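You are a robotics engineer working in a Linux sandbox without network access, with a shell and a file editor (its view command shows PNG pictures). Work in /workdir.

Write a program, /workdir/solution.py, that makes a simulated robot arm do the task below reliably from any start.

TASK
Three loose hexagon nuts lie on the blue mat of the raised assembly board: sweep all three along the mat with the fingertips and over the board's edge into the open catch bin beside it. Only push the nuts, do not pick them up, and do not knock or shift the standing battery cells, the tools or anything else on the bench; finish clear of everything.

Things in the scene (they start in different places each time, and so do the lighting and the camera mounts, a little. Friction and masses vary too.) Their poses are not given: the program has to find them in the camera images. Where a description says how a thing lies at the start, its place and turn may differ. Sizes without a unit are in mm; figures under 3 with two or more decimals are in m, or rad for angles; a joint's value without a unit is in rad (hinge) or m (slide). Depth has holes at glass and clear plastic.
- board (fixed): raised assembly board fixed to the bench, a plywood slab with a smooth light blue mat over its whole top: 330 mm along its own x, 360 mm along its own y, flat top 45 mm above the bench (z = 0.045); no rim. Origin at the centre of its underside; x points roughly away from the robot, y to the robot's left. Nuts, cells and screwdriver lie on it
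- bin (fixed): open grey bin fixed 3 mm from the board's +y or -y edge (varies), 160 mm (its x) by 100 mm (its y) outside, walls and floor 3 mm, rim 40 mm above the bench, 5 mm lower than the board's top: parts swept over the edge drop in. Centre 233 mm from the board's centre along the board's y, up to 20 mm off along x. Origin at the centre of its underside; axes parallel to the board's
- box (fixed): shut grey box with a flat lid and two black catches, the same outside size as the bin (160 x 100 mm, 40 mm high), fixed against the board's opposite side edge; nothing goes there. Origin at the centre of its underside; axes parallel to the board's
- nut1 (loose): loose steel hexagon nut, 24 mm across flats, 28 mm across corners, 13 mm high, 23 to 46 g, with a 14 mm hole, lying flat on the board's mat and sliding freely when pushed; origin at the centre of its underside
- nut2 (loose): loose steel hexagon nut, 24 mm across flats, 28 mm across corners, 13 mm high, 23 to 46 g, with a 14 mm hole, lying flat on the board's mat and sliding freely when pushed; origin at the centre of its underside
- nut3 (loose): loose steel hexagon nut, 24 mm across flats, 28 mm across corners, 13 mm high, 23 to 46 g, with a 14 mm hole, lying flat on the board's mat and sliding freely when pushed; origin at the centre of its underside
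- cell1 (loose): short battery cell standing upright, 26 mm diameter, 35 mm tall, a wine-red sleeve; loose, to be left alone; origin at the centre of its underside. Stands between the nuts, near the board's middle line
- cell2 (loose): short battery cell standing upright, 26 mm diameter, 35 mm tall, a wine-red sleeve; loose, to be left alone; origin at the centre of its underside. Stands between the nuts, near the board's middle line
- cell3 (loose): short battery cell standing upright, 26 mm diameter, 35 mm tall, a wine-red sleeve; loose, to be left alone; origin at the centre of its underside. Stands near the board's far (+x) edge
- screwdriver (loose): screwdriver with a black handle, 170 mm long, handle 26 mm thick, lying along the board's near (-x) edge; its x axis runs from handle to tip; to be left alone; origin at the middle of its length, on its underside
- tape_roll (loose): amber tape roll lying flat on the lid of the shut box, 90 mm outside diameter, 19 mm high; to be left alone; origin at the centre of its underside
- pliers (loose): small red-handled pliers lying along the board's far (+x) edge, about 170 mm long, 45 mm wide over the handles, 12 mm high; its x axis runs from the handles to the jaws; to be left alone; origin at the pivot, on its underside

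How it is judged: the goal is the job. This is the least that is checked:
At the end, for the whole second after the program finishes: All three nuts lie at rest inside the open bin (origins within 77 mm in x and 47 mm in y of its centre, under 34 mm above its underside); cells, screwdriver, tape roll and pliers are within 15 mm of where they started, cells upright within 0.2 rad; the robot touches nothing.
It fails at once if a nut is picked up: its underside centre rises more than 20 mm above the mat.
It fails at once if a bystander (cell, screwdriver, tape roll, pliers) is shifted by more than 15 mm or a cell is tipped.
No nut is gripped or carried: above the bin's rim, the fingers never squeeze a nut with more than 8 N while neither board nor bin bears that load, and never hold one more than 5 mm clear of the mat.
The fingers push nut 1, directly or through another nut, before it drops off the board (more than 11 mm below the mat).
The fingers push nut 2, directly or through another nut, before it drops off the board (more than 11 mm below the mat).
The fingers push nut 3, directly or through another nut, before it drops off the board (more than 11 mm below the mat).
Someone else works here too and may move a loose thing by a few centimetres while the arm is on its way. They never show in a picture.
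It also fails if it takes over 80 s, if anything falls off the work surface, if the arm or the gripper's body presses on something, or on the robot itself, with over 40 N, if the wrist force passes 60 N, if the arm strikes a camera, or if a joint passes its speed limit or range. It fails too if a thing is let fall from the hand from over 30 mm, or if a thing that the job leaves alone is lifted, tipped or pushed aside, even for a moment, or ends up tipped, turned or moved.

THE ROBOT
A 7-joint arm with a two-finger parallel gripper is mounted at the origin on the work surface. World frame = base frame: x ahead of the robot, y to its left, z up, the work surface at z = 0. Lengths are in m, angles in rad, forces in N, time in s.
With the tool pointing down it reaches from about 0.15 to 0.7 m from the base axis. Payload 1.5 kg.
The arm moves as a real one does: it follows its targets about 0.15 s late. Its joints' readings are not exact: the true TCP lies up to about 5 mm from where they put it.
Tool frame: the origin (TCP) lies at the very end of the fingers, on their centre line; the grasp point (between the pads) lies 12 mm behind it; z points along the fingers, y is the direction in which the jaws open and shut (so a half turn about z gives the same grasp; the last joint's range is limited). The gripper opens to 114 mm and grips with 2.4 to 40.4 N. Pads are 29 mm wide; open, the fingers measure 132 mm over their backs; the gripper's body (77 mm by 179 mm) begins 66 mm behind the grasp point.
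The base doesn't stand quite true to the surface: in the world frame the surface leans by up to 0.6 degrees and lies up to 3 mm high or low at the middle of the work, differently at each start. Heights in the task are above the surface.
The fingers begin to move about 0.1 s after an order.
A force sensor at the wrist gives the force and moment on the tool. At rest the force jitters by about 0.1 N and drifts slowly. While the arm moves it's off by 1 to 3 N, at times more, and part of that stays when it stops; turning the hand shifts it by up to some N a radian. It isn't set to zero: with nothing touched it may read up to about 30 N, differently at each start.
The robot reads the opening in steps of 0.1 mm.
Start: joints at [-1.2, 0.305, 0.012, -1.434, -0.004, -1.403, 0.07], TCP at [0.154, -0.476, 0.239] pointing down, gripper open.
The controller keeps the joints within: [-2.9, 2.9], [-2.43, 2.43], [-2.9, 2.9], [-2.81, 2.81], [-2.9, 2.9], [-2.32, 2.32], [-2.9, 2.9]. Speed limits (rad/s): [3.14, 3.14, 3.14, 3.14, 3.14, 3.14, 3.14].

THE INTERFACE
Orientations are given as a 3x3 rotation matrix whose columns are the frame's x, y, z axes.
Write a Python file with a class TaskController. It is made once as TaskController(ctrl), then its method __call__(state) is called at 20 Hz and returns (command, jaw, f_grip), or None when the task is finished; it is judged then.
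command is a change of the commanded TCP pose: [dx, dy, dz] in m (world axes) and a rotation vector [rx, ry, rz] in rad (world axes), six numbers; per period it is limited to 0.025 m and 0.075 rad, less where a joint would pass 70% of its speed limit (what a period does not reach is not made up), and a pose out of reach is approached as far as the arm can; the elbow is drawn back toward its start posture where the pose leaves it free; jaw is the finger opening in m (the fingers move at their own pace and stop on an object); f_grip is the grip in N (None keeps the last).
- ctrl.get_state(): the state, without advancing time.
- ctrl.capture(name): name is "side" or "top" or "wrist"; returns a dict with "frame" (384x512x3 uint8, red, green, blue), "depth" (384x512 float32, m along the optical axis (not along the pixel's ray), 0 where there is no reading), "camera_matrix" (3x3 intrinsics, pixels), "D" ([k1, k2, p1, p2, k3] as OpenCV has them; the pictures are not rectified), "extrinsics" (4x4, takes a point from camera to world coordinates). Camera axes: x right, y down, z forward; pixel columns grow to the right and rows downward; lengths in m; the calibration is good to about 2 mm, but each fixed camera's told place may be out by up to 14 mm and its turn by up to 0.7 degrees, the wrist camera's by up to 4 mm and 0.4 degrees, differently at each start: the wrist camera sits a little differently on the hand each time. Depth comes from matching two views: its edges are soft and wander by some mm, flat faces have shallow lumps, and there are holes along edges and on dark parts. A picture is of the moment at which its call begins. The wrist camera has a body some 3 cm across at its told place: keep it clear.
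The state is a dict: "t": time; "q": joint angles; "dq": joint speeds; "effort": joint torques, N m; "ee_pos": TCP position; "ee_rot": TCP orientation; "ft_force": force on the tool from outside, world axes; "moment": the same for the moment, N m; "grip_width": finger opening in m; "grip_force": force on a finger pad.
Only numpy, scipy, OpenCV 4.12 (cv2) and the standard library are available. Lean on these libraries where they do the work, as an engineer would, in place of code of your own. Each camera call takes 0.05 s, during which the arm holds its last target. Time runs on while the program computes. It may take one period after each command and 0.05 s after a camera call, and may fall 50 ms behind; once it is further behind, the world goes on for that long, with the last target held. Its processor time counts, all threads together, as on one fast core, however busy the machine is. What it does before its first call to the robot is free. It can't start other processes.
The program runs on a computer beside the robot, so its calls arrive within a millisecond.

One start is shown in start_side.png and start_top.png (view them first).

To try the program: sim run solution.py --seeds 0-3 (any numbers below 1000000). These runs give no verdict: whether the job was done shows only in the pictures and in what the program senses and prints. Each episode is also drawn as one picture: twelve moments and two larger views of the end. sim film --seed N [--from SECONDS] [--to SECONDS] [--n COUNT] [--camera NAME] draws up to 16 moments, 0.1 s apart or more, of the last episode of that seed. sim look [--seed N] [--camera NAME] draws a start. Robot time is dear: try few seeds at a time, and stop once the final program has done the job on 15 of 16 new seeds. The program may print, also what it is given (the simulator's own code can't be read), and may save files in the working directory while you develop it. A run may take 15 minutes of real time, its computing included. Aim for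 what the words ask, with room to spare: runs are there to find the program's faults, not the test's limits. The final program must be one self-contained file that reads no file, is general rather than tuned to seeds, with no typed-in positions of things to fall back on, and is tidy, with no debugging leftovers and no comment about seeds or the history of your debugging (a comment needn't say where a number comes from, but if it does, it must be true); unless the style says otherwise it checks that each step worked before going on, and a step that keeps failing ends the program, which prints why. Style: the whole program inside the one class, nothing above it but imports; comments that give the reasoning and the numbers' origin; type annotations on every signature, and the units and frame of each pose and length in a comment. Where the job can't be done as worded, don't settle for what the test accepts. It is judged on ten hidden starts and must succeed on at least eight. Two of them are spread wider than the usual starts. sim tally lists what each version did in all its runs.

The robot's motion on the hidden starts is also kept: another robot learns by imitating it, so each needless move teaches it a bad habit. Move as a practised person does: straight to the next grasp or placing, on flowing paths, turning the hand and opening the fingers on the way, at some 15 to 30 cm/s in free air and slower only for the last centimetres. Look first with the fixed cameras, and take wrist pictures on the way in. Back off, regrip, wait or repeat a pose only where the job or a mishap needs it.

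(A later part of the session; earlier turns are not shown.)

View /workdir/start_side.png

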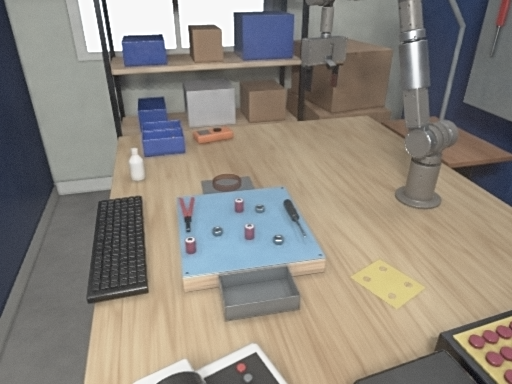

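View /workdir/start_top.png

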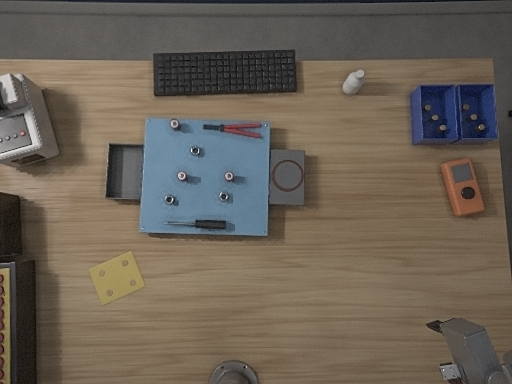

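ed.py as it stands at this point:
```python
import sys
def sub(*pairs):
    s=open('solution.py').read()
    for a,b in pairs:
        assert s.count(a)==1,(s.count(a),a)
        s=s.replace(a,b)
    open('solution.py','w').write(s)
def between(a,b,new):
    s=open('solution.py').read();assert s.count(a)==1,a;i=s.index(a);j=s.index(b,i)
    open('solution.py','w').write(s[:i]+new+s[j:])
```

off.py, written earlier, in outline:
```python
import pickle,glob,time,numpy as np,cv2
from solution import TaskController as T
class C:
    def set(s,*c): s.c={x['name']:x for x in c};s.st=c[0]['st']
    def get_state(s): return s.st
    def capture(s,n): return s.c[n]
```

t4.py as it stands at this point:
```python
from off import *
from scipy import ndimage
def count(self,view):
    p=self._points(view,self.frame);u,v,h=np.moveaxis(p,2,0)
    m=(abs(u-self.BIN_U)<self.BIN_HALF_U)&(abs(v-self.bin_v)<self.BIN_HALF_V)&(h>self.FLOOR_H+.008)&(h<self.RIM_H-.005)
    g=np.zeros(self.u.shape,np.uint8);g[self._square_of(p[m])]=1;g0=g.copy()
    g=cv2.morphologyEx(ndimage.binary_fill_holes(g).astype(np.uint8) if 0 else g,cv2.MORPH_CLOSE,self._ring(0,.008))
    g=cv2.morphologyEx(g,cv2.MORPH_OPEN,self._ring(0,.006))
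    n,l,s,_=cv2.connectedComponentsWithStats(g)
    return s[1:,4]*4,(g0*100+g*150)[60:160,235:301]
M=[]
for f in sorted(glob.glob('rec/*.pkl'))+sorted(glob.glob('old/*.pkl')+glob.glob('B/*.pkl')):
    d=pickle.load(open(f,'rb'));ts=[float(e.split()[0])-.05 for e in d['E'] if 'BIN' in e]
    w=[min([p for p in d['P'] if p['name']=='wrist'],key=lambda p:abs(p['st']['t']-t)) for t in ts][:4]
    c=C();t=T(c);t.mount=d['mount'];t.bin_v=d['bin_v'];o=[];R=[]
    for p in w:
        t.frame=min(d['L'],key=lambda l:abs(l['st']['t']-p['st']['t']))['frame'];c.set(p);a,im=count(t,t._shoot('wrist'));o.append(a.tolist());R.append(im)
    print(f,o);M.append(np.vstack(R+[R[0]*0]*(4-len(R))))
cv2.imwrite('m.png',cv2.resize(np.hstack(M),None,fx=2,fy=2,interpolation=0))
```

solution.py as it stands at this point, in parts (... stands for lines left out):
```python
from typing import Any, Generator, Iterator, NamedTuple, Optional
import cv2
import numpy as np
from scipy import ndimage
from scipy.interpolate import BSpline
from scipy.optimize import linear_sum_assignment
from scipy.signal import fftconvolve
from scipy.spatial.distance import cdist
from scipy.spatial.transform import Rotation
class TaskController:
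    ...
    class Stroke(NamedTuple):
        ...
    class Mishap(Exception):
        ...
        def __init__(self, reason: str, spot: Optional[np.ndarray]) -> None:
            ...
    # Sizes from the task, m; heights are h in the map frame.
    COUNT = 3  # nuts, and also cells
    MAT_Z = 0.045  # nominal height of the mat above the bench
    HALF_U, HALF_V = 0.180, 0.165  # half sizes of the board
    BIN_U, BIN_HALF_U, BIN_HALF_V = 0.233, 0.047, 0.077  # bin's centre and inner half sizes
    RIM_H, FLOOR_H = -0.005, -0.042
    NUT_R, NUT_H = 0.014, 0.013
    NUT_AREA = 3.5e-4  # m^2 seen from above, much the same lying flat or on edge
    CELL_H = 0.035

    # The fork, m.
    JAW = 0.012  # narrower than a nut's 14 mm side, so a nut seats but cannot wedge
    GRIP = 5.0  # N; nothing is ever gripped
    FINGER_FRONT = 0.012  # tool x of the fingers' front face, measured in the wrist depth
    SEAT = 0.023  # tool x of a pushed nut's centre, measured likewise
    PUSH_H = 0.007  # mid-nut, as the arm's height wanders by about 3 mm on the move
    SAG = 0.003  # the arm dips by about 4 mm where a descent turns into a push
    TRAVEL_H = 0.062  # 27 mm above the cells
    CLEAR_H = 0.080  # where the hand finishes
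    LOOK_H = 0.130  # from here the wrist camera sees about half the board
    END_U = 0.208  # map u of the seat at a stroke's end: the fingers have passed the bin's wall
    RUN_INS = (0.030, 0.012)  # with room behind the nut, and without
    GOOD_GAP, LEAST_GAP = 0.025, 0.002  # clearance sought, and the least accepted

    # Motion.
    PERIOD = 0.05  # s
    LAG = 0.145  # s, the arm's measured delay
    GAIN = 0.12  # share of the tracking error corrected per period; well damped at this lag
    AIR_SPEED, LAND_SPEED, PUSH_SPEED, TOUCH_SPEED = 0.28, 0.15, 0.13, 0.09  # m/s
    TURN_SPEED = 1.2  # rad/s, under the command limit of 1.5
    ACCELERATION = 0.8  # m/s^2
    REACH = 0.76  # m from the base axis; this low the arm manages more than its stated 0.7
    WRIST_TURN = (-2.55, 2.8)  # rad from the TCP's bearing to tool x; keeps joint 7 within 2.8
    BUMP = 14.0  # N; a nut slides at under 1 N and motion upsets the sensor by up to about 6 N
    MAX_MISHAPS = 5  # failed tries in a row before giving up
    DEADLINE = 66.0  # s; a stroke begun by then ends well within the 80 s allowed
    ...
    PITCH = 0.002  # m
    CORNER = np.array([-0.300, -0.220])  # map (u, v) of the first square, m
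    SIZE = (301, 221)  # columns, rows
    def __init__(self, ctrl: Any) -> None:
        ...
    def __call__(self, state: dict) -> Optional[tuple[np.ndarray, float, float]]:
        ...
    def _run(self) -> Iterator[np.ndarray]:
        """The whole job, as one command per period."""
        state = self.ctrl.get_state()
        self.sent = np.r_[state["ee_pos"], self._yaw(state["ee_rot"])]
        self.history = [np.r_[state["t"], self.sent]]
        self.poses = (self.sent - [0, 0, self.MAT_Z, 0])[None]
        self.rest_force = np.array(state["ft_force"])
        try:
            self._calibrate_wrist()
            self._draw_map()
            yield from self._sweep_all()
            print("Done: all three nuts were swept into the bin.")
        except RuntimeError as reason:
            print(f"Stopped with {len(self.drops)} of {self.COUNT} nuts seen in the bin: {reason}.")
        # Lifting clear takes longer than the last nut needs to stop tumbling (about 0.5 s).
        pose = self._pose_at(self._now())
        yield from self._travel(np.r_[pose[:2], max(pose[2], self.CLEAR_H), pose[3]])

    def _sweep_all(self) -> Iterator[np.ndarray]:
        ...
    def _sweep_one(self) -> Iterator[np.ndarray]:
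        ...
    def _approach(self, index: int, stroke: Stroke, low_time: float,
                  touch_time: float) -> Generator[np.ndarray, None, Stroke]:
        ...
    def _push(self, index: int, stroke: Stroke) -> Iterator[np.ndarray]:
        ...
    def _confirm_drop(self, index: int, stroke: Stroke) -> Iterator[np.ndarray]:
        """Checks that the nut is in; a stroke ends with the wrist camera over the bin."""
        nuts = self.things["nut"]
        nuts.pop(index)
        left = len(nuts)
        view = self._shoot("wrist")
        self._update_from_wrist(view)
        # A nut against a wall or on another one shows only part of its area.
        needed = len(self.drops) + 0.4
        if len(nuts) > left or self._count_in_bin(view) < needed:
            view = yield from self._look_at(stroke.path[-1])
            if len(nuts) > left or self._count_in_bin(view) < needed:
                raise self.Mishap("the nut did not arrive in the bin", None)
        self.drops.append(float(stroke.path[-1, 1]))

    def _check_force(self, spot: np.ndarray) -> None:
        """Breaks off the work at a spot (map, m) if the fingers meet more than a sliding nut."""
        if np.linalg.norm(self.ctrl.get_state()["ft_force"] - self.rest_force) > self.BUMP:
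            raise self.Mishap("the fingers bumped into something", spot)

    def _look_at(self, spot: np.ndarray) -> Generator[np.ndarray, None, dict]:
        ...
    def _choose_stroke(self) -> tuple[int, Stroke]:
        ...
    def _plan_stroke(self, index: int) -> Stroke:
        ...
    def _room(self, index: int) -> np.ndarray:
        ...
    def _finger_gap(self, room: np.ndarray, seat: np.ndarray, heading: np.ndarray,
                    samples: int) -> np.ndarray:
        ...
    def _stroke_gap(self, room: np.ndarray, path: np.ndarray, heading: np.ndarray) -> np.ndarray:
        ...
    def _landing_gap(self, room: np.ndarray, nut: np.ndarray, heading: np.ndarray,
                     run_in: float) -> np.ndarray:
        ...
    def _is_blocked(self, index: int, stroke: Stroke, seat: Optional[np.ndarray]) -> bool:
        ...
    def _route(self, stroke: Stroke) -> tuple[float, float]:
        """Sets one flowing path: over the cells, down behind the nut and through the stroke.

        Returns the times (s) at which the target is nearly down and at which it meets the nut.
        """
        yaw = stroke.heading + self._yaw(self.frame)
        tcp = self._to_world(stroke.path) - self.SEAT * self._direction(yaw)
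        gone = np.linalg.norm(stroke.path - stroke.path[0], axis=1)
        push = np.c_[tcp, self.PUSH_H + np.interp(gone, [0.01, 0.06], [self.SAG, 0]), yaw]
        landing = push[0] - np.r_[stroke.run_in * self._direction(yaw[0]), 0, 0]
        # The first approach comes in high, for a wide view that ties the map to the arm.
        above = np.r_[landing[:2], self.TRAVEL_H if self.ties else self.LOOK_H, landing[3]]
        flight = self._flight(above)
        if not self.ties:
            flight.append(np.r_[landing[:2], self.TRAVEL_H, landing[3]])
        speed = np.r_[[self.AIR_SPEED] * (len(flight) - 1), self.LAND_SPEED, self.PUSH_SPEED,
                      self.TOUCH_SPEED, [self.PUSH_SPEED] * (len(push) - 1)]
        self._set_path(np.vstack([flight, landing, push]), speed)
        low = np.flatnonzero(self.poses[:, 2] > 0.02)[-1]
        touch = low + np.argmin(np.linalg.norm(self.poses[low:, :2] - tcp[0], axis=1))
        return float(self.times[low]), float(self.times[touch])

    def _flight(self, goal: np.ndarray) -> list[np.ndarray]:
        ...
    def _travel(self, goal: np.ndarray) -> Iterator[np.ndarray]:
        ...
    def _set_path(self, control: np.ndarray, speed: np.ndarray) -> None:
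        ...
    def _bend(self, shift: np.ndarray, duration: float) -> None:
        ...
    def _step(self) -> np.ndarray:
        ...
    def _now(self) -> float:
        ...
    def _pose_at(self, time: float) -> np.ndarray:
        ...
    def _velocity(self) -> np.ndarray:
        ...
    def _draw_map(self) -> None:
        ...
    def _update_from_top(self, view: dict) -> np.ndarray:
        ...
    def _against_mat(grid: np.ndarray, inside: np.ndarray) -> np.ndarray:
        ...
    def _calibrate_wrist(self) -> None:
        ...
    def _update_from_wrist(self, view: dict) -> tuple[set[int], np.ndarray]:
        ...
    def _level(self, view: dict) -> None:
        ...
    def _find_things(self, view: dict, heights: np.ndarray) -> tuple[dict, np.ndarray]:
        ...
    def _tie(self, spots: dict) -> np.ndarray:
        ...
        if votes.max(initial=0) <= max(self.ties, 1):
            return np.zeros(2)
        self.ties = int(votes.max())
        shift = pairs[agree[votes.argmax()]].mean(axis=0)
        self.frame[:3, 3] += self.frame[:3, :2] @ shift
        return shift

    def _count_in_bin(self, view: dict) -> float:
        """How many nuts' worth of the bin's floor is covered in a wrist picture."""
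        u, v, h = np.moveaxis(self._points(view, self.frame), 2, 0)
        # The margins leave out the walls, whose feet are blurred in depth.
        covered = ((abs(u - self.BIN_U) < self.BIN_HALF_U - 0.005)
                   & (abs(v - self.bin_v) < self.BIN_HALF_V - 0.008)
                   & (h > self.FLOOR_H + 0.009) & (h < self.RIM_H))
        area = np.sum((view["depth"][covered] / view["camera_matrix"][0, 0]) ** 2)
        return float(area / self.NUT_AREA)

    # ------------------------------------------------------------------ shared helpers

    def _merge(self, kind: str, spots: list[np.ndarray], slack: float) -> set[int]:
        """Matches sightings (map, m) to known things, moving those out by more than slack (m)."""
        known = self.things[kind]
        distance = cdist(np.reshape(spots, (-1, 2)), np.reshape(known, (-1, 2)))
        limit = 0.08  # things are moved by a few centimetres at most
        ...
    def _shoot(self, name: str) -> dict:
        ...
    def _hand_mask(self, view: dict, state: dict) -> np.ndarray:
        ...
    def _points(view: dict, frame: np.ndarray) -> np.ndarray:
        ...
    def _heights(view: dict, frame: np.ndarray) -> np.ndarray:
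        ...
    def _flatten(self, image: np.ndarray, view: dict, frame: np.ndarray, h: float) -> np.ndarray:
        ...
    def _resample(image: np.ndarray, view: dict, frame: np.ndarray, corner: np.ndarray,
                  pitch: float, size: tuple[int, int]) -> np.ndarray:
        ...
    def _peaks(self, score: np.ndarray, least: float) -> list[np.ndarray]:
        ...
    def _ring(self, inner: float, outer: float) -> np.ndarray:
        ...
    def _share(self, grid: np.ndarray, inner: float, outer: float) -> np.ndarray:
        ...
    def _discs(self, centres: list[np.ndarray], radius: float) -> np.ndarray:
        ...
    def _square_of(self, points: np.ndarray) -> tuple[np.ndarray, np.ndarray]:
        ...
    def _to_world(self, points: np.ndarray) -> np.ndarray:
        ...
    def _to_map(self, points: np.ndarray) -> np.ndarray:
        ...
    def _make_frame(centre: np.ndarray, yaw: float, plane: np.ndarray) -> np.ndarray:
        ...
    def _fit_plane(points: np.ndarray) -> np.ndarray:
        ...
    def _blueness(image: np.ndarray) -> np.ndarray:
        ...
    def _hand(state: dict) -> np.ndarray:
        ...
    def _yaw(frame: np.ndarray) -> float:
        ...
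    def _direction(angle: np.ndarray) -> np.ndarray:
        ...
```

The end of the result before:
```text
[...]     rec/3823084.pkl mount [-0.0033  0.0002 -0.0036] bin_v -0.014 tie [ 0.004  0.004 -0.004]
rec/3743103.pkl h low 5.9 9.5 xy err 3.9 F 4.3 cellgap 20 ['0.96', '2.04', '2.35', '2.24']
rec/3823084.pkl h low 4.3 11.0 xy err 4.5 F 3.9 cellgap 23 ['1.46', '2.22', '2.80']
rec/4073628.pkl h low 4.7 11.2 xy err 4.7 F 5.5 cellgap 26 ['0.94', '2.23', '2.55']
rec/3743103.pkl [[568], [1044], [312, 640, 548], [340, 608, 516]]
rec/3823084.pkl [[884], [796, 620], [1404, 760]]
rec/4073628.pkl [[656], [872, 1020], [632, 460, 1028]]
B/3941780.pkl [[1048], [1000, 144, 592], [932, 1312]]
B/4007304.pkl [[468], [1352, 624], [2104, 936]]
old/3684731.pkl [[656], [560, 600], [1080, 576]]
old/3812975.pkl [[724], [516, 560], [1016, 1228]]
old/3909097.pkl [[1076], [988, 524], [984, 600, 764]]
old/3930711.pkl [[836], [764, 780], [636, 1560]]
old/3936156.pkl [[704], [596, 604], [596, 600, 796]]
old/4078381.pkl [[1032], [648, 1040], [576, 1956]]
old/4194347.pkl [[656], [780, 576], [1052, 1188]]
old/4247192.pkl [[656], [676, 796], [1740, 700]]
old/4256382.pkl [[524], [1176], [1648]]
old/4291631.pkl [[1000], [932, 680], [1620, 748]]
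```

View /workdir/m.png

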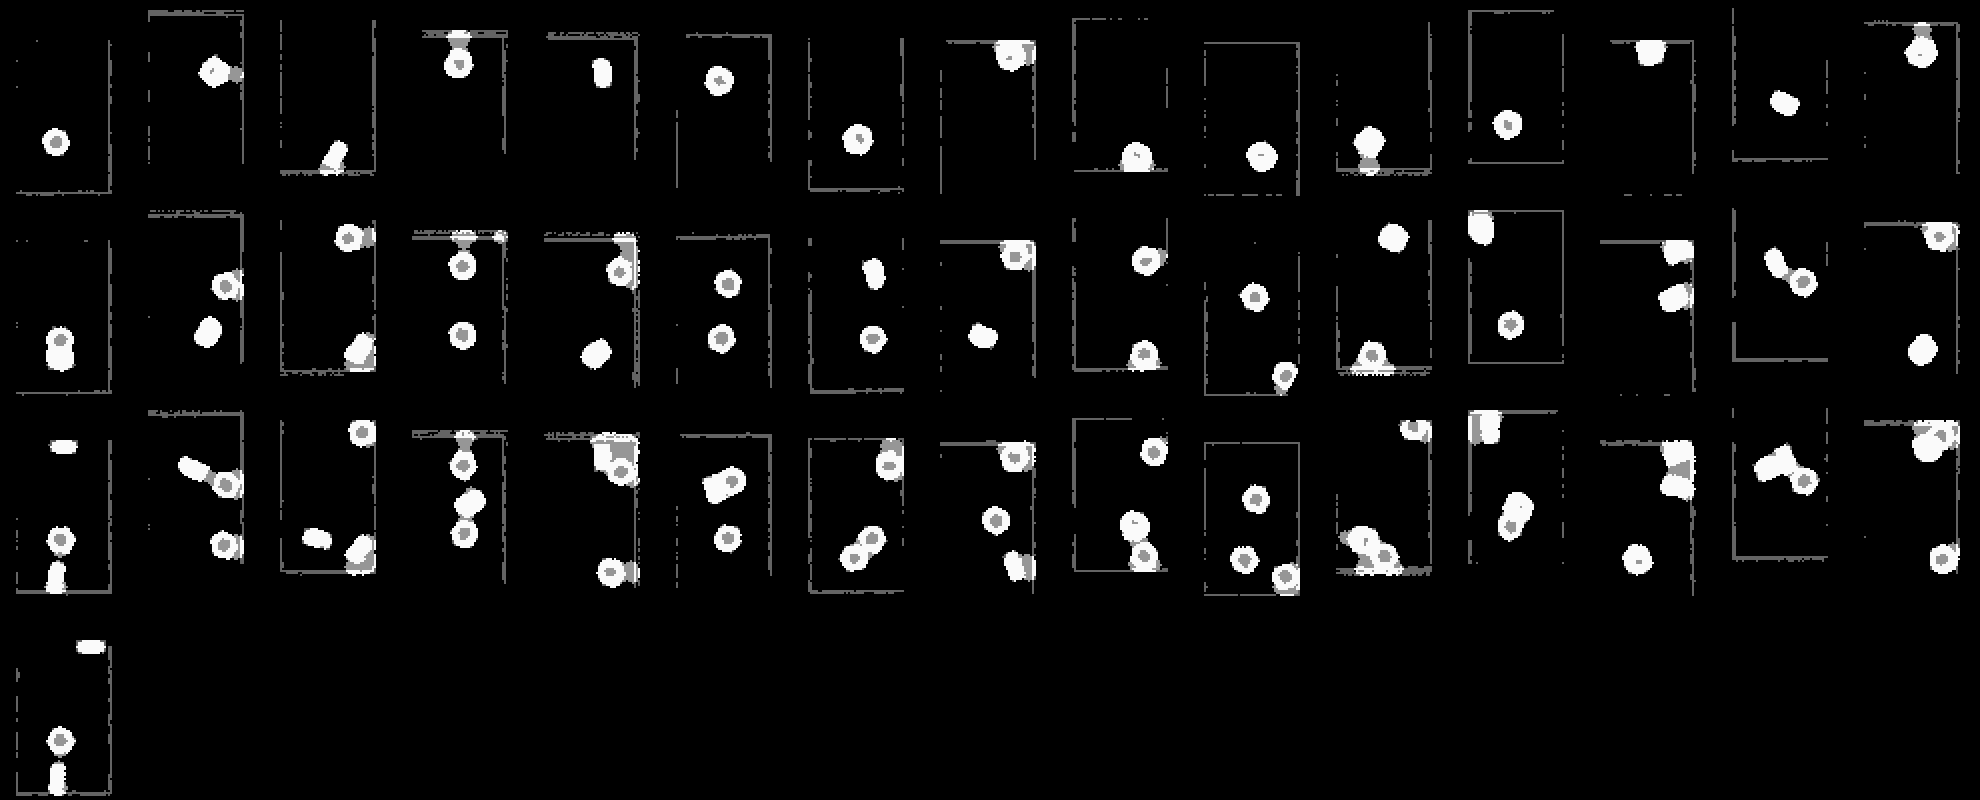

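```bash
cd /workdir; python3 - <<'E'
s=open('t4.py').read()
a=s.index("    g=cv2.morphologyEx(ndimage");b=s.index("    n,l,s,_")
s=s[:a]+"    g=cv2.morphologyEx(g,cv2.MORPH_OPEN,np.ones((3,3),np.uint8))\n"+s[b:]
open('t4.py','w').write(s.replace('FLOOR_H+.008','FLOOR_H+.007'))
E
python3 t4.py
```

```text
rec/3743103.pkl [[496], [996], [368, 468, 504], [412, 480, 464]]
rec/3823084.pkl [[120, 48, 48, 48, 692], [36, 508, 644], [48, 36, 500, 440, 496]]
rec/4073628.pkl [[468, 36, 36], [532, 584], [524, 512, 512]]
B/3941780.pkl [[48, 64, 96, 76, 96, 628], [36, 528, 500], [92, 48, 48, 36, 492, 640, 520]]
B/4007304.pkl [[48, 528, 48], [512, 672, 36, 60, 64], [36, 948, 612]]
old/3684731.pkl [[640], [496, 516], [988, 500]]
old/3812975.pkl [[700], [564, 484, 36], [604, 1028]]
old/3909097.pkl [[772], [616, 576], [60, 632, 496, 464]]
old/3930711.pkl [[740], [596, 584], [508, 1312]]
old/3936156.pkl [[712], [552, 384], [536, 524, 472]]
old/4078381.pkl [[712, 72, 36], [656, 564], [436, 1284, 228, 84, 48]]
old/4194347.pkl [[620], [712, 516], [628, 1108]]
old/4247192.pkl [[676], [628, 660], [36, 644, 648, 36, 728]]
old/4256382.pkl [[556], [516, 484], [1468, 36]]
old/4291631.pkl [[740], [628, 708], [60, 36, 36, 1156, 608]]
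```

```bash
cd /workdir; python3 - <<'E'
from ed import *
between("    def _count_in_bin(","    # ------------------------------------------------------------------ shared",'''    def _count_in_bin(self, view: dict) -> int:
        """How many nuts a wrist picture shows standing on the bin's floor."""
        points = self._points(view, self.frame)
        u, v, h = np.moveaxis(points, 2, 0)
        raised = ((abs(u - self.BIN_U) < self.BIN_HALF_U) & (abs(v - self.bin_v) < self.BIN_HALF_V)
                  & (h > self.FLOOR_H + 0.007) & (h < self.RIM_H - 0.005))
        plan = np.zeros(self.u.shape, np.uint8)
        plan[self._square_of(points[raised])] = 1
        # In plan the walls shrink to thin lines, which an opening removes; nuts may touch.
        plan = cv2.morphologyEx(plan, cv2.MORPH_OPEN, np.ones((3, 3), np.uint8))
        areas = cv2.connectedComponentsWithStats(plan)[2][1:, cv2.CC_STAT_AREA] * self.PITCH ** 2
        return int(np.round(areas / self.NUT_AREA).sum())

''')
between("        # A nut against a wall or on another","    def _check_force(",'''        if len(nuts) > left or self._count_in_bin(view) <= len(self.drops):
            view = yield from self._look_at(stroke.path[-1])
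            if len(nuts) > left:
                raise self.Mishap("the nut is still on the mat", None)
            if self._count_in_bin(view) <= len(self.drops):
                # It left the mat at the bin's mouth, so there is nothing more to push.
                print("A nut left the mat but cannot be made out in the bin; it may lie on another.")
        self.drops.append(float(stroke.path[-1, 1]))

''')
sub(("    NUT_AREA = 3.5e-4  # m^2 seen from above, much the same lying flat or on edge\n",""),
("    # The fork, m.\n","    NUT_AREA = 5.3e-4  # m^2 that a nut in the bin covers in the wrist depth; measured 3.7 to 7.7 cm^2\n\n    # The fork, m.\n"),
("""        speed = np.r_[[self.AIR_SPEED] * (len(flight) - 1), self.LAND_SPEED, self.PUSH_SPEED,
                      self.TOUCH_SPEED, [self.PUSH_SPEED] * (len(push) - 1)]
""","""        # Gently where the fingers meet the nut, and at the edge so that it does not tumble far.
        gentle = (gone == 0) | (stroke.path[:, 0] > self.HALF_U - self.NUT_R)
        speed = np.r_[[self.AIR_SPEED] * (len(flight) - 1), self.LAND_SPEED, self.PUSH_SPEED,
                      np.where(gentle, self.GENTLE_SPEED, self.PUSH_SPEED)]
"""),
("PUSH_SPEED, TOUCH_SPEED = 0.28, 0.15, 0.13, 0.09","PUSH_SPEED, GENTLE_SPEED = 0.28, 0.15, 0.13, 0.095"),
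("Done: all three nuts were swept into the bin.","Done: all three nuts were swept over the edge at the bin."),
("nuts seen in the bin: {reason}","nuts swept: {reason}"))
E
cat > t5.py <<'E'
from off import *
for f in sorted(glob.glob('rec/*.pkl'))+sorted(glob.glob('old/*.pkl')+glob.glob('B/*.pkl')):
    d=pickle.load(open(f,'rb'));ts=[float(e.split()[0])-.05 for e in d['E'] if 'BIN' in e]
    c=C();t=T(c);t.mount=d['mount'];t.bin_v=d['bin_v'];o=[]
    for p in [min([p for p in d['P'] if p['name']=='wrist'],key=lambda p:abs(p['st']['t']-t)) for t in ts]:
        t.frame=min(d['L'],key=lambda l:abs(l['st']['t']-p['st']['t']))['frame'];c.set(p);o.append(t._count_in_bin(t._shoot('wrist')))
    print(o,end='')
# give-up path: blank top picture
p=dict(d['P'][1]);p['frame']=p['frame']*0+90
class D(C):
    def get_state(s): return dict(s.st,t=s.t)
c=D();c.t=0;c.set(d['P'][0],p);t=T(c);n=0
while (r:=t(c.get_state())) is not None: c.t+=.05;n+=1;assert np.isfinite(r[0]).all()
print(n)
E
python3 t5.py; for s in 200-203 204-207; do sim run solution.py --seeds $s | grep -v "printed\|drawn"; done
```

```text
[1, 2, 3, 3][1, 2, 3][1, 2, 3][1, 2, 3][1, 2, 3][1, 2, 3][1, 2, 3][1, 2, 3][1, 2, 3][1, 2, 3][1, 2, 3][1, 2, 3][1, 2, 3][1, 2, 3][1, 2, 3]Stopped with 0 of 3 nuts swept: the blue patch in view is not the board's size.
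3
seed 200: ran (14.97 s, 0.07 s of it while the program computed)
  peaks (forces smoothed over 0.04 s; joint_speed as a share of its limit): {'wrist_N': 2.35, 'joint_speed': 0.33}
    Done: all three nuts were swept over the edge at the bin.
seed 201: ran (16.47 s, 0.07 s of it while the program computed)
  peaks (forces smoothed over 0.04 s; joint_speed as a share of its limit): {'wrist_N': 2.01, 'joint_speed': 0.31}
    Done: all three nuts were swept over the edge at the bin.
seed 202: ran (16.4 s, 0.05 s of it while the program computed)
  peaks (forces smoothed over 0.04 s; joint_speed as a share of its limit): {'wrist_N': 1.57, 'joint_speed': 0.24}
    Done: all three nuts were swept over the edge at the bin.
seed 203: ran (16.1 s, 0.05 s of it while the program computed)
  peaks (forces smoothed over 0.04 s; joint_speed as a share of its limit): {'wrist_N': 1.96, 'joint_speed': 0.31}
    Done: all three nuts were swept over the edge at the bin.
4 run
seed 204: ran (15.65 s)
  peaks (forces smoothed over 0.04 s; joint_speed as a share of its limit): {'wrist_N': 1.69, 'joint_speed': 0.34}
    Done: all three nuts were swept over the edge at the bin.
seed 205: ran (15.32 s, 0.07 s of it while the program computed)
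  peaks (forces smoothed over 0.04 s; joint_speed as a share of its limit): {'wrist_N': 2.02, 'joint_speed': 0.33}
    Done: all three nuts were swept over the edge at the bin.
seed 206: ran (15.95 s)
  peaks (forces smoothed over 0.04 s; joint_speed as a share of its limit): {'wrist_N': 1.89, 'joint_speed': 0.33}
    Done: all three nuts were swept over the edge at the bin.
seed 207: ran (15.15 s)
  peaks (forces smoothed over 0.04 s; joint_speed as a share of its limit): {'wrist_N': 2.05, 'joint_speed': 0.24}
    Done: all three nuts were swept over the edge at the bin.
4 run
```

```bash
cd /workdir; for s in 208-211 212-215; do sim run solution.py --seeds $s | grep -v "printed\|drawn"; done; python3 -c "
import cv2,glob,numpy as np
I=[cv2.imread(glob.glob('pics/film_*_%d.png'%s)[0])[675:] for s in range(200,216)]
I=[np.hstack([i[:400,100:520],cv2.resize(i[90:350,670:1060],(600,400))]) for i in I]
for k in(0,1):cv2.imwrite('m%d.png'%k,np.vstack([np.hstack(I[8*k+i:8*k+i+2]) for i in range(0,8,2)]))"; sim tally; grep -n "dbg\|seed" solution.py
```

View /workdir/m0.png

View /workdir/m1.png

```text
seed 208: ran (16.15 s)
  peaks (forces smoothed over 0.04 s; joint_speed as a share of its limit): {'wrist_N': 1.75, 'joint_speed': 0.28}
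    Done: all three nuts were swept over the edge at the bin.
seed 209: ran (15.25 s)
  peaks (forces smoothed over 0.04 s; joint_speed as a share of its limit): {'wrist_N': 1.65, 'joint_speed': 0.35}
    Done: all three nuts were swept over the edge at the bin.
seed 210: ran (15.8 s)
  peaks (forces smoothed over 0.04 s; joint_speed as a share of its limit): {'wrist_N': 2.92, 'joint_speed': 0.28}
    Done: all three nuts were swept over the edge at the bin.
seed 211: ran (15.4 s, 0.05 s of it while the program computed)
  peaks (forces smoothed over 0.04 s; joint_speed as a share of its limit): {'wrist_N': 1.95, 'joint_speed': 0.19}
    Done: all three nuts were swept over the edge at the bin.
4 run
seed 212: ran (15.15 s)
  peaks (forces smoothed over 0.04 s; joint_speed as a share of its limit): {'wrist_N': 2.53, 'joint_speed': 0.32}
    Done: all three nuts were swept over the edge at the bin.
seed 213: ran (16.75 s)
  peaks (forces smoothed over 0.04 s; joint_speed as a share of its limit): {'wrist_N': 1.76, 'joint_speed': 0.25}
    Done: all three nuts were swept over the edge at the bin.
seed 214: ran (16.05 s)
  peaks (forces smoothed over 0.04 s; joint_speed as a share of its limit): {'wrist_N': 1.63, 'joint_speed': 0.25}
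    Done: all three nuts were swept over the edge at the bin.
seed 215: ran (15.25 s)
  peaks (forces smoothed over 0.04 s; joint_speed as a share of its limit): {'wrist_N': 1.76, 'joint_speed': 0.24}
    Done: all three nuts were swept over the edge at the bin.
4 run
version 1, cap.py: 2 runs, on seeds 0-1; peak wrist force 0 N, highest fall 0 mm, largest shift of a thing to be left alone 0 mm
version 2, ex.py: 2 runs, on seeds 1-2; peak wrist force 8 N, highest fall 0 mm, largest shift of a thing to be left alone 0 mm
version 3, dev.py: 2 runs, on seeds 1-2; peak wrist force 4 N, highest fall 14 mm, largest shift of a thing to be left alone 0 mm
version 4, dev.py: 10 runs, on seeds 5-8,10-15; peak wrist force 2 N, highest fall 14 mm, largest shift of a thing to be left alone 0 mm
version 5, devA.py: 3 runs, on seeds 20-22; peak wrist force 17 N, highest fall 13 mm, largest shift of a thing to be left alone 0 mm
version 6, devB.py: 2 runs, on seeds 23-24; peak wrist force 2 N, highest fall 12 mm, largest shift of a thing to be left alone 0 mm
version 7, devA.py: 3 runs, on seeds 21,25-26; peak wrist force 2 N, highest fall 13 mm, largest shift of a thing to be left alone 0 mm
version 8, solution.py: 16 runs, on seeds 100-115; peak wrist force 3 N, highest fall 14 mm, largest shift of a thing to be left alone 0 mm
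version 9, dev.py: 3 runs, on seeds 112,114-115; peak wrist force 2 N, highest fall 10 mm, largest shift of a thing to be left alone 0 mm
version 10, solution.py as it stands: 16 runs, on seeds 200-215; peak wrist force 3 N, highest fall 16 mm, largest shift of a thing to be left alone 0 mm
```

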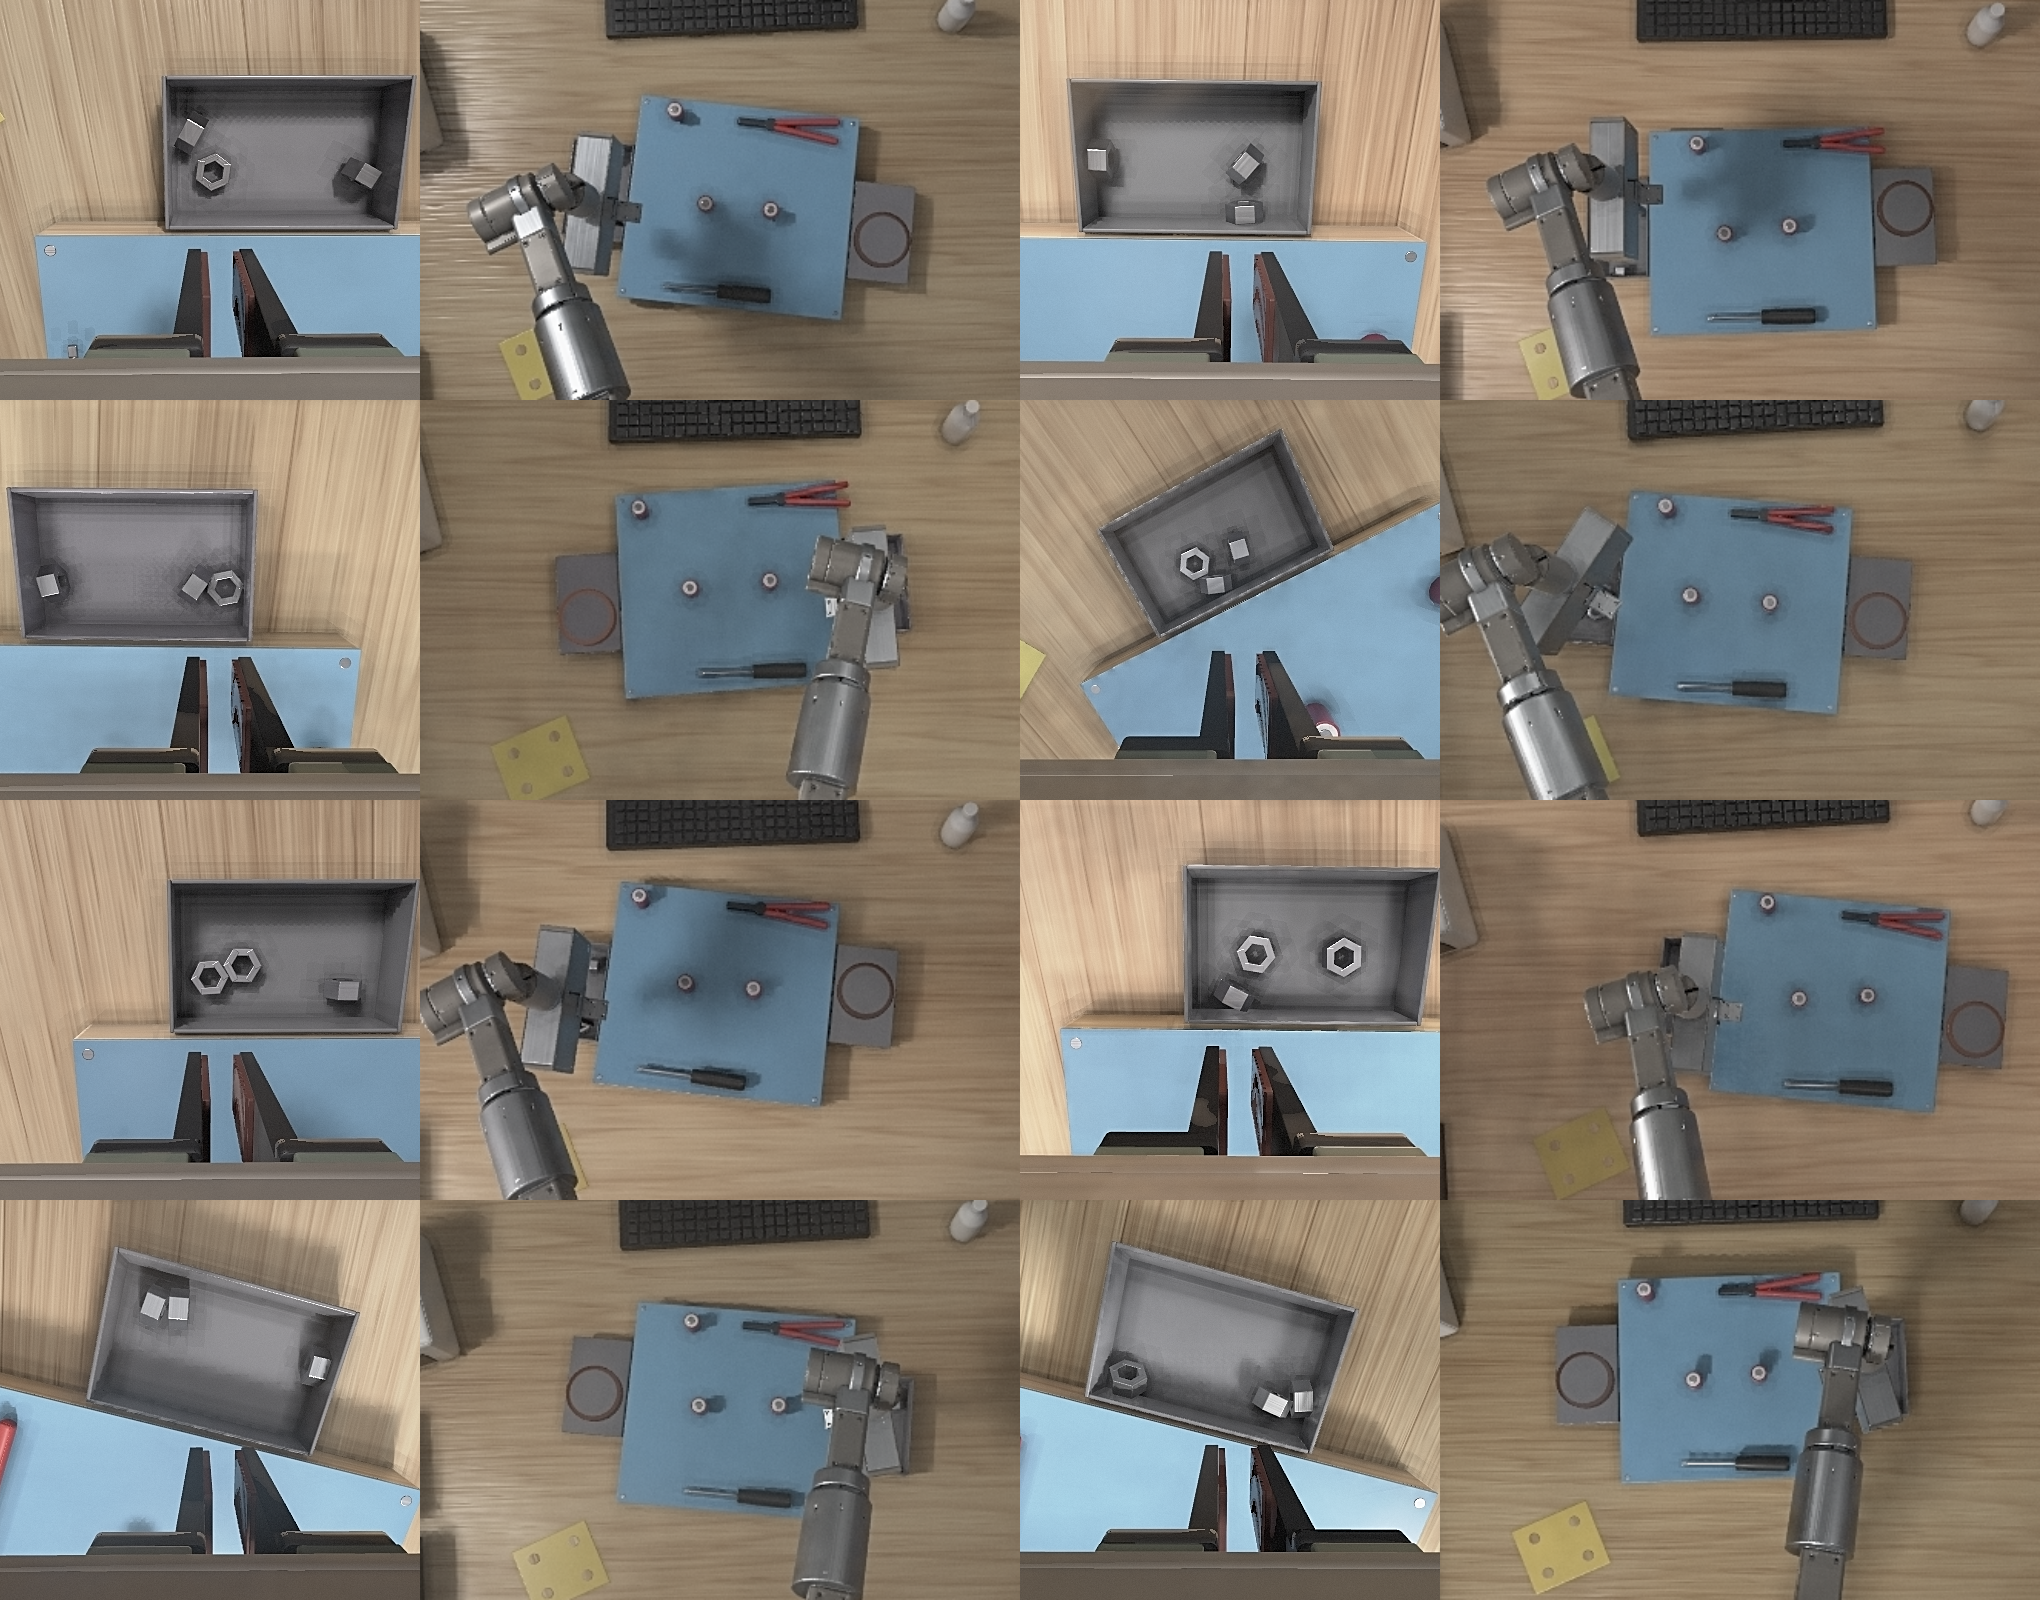

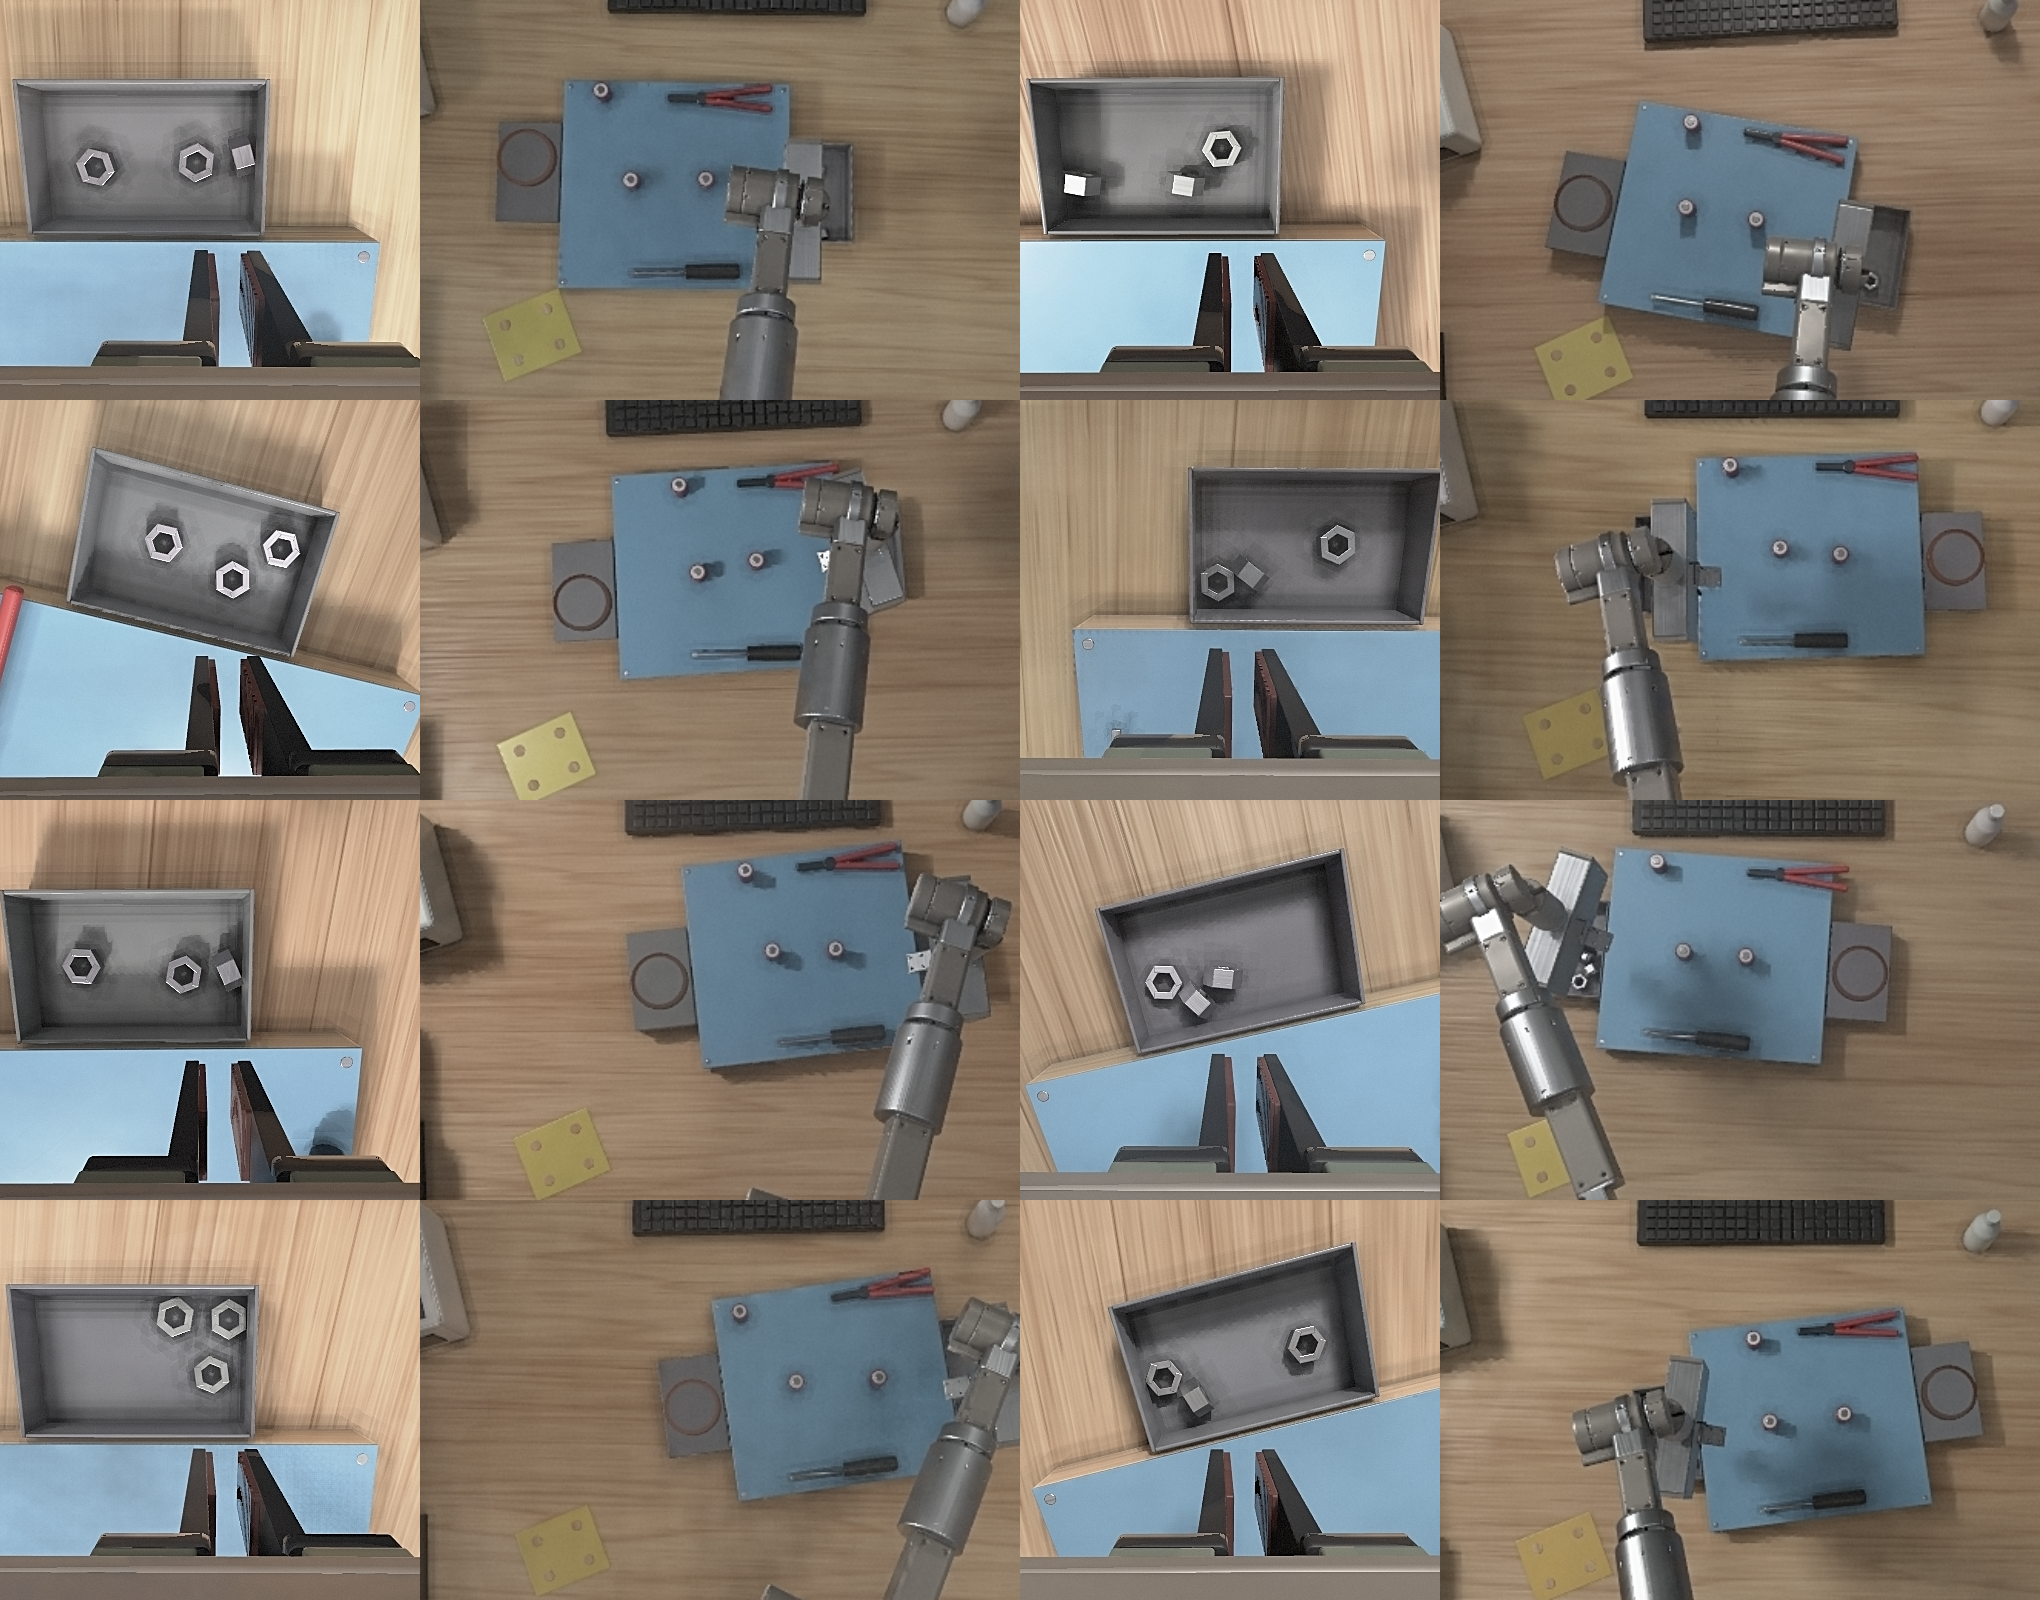

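```bash
cd /workdir; rm -rf A B C old rec __pycache__ *.pkl m*.png t.py t[2-5].py v.py ex.py cap.py dev*.py off.py an.py ed.py mk.sh tailA; ls; sim tally | tail -1
```

```text
pics
solution.py
start_side.png
start_top.png
version 10, solution.py as it stands: 16 runs, on seeds 200-215; peak wrist force 3 N, highest fall 16 mm, largest shift of a thing to be left alone 0 mm
```

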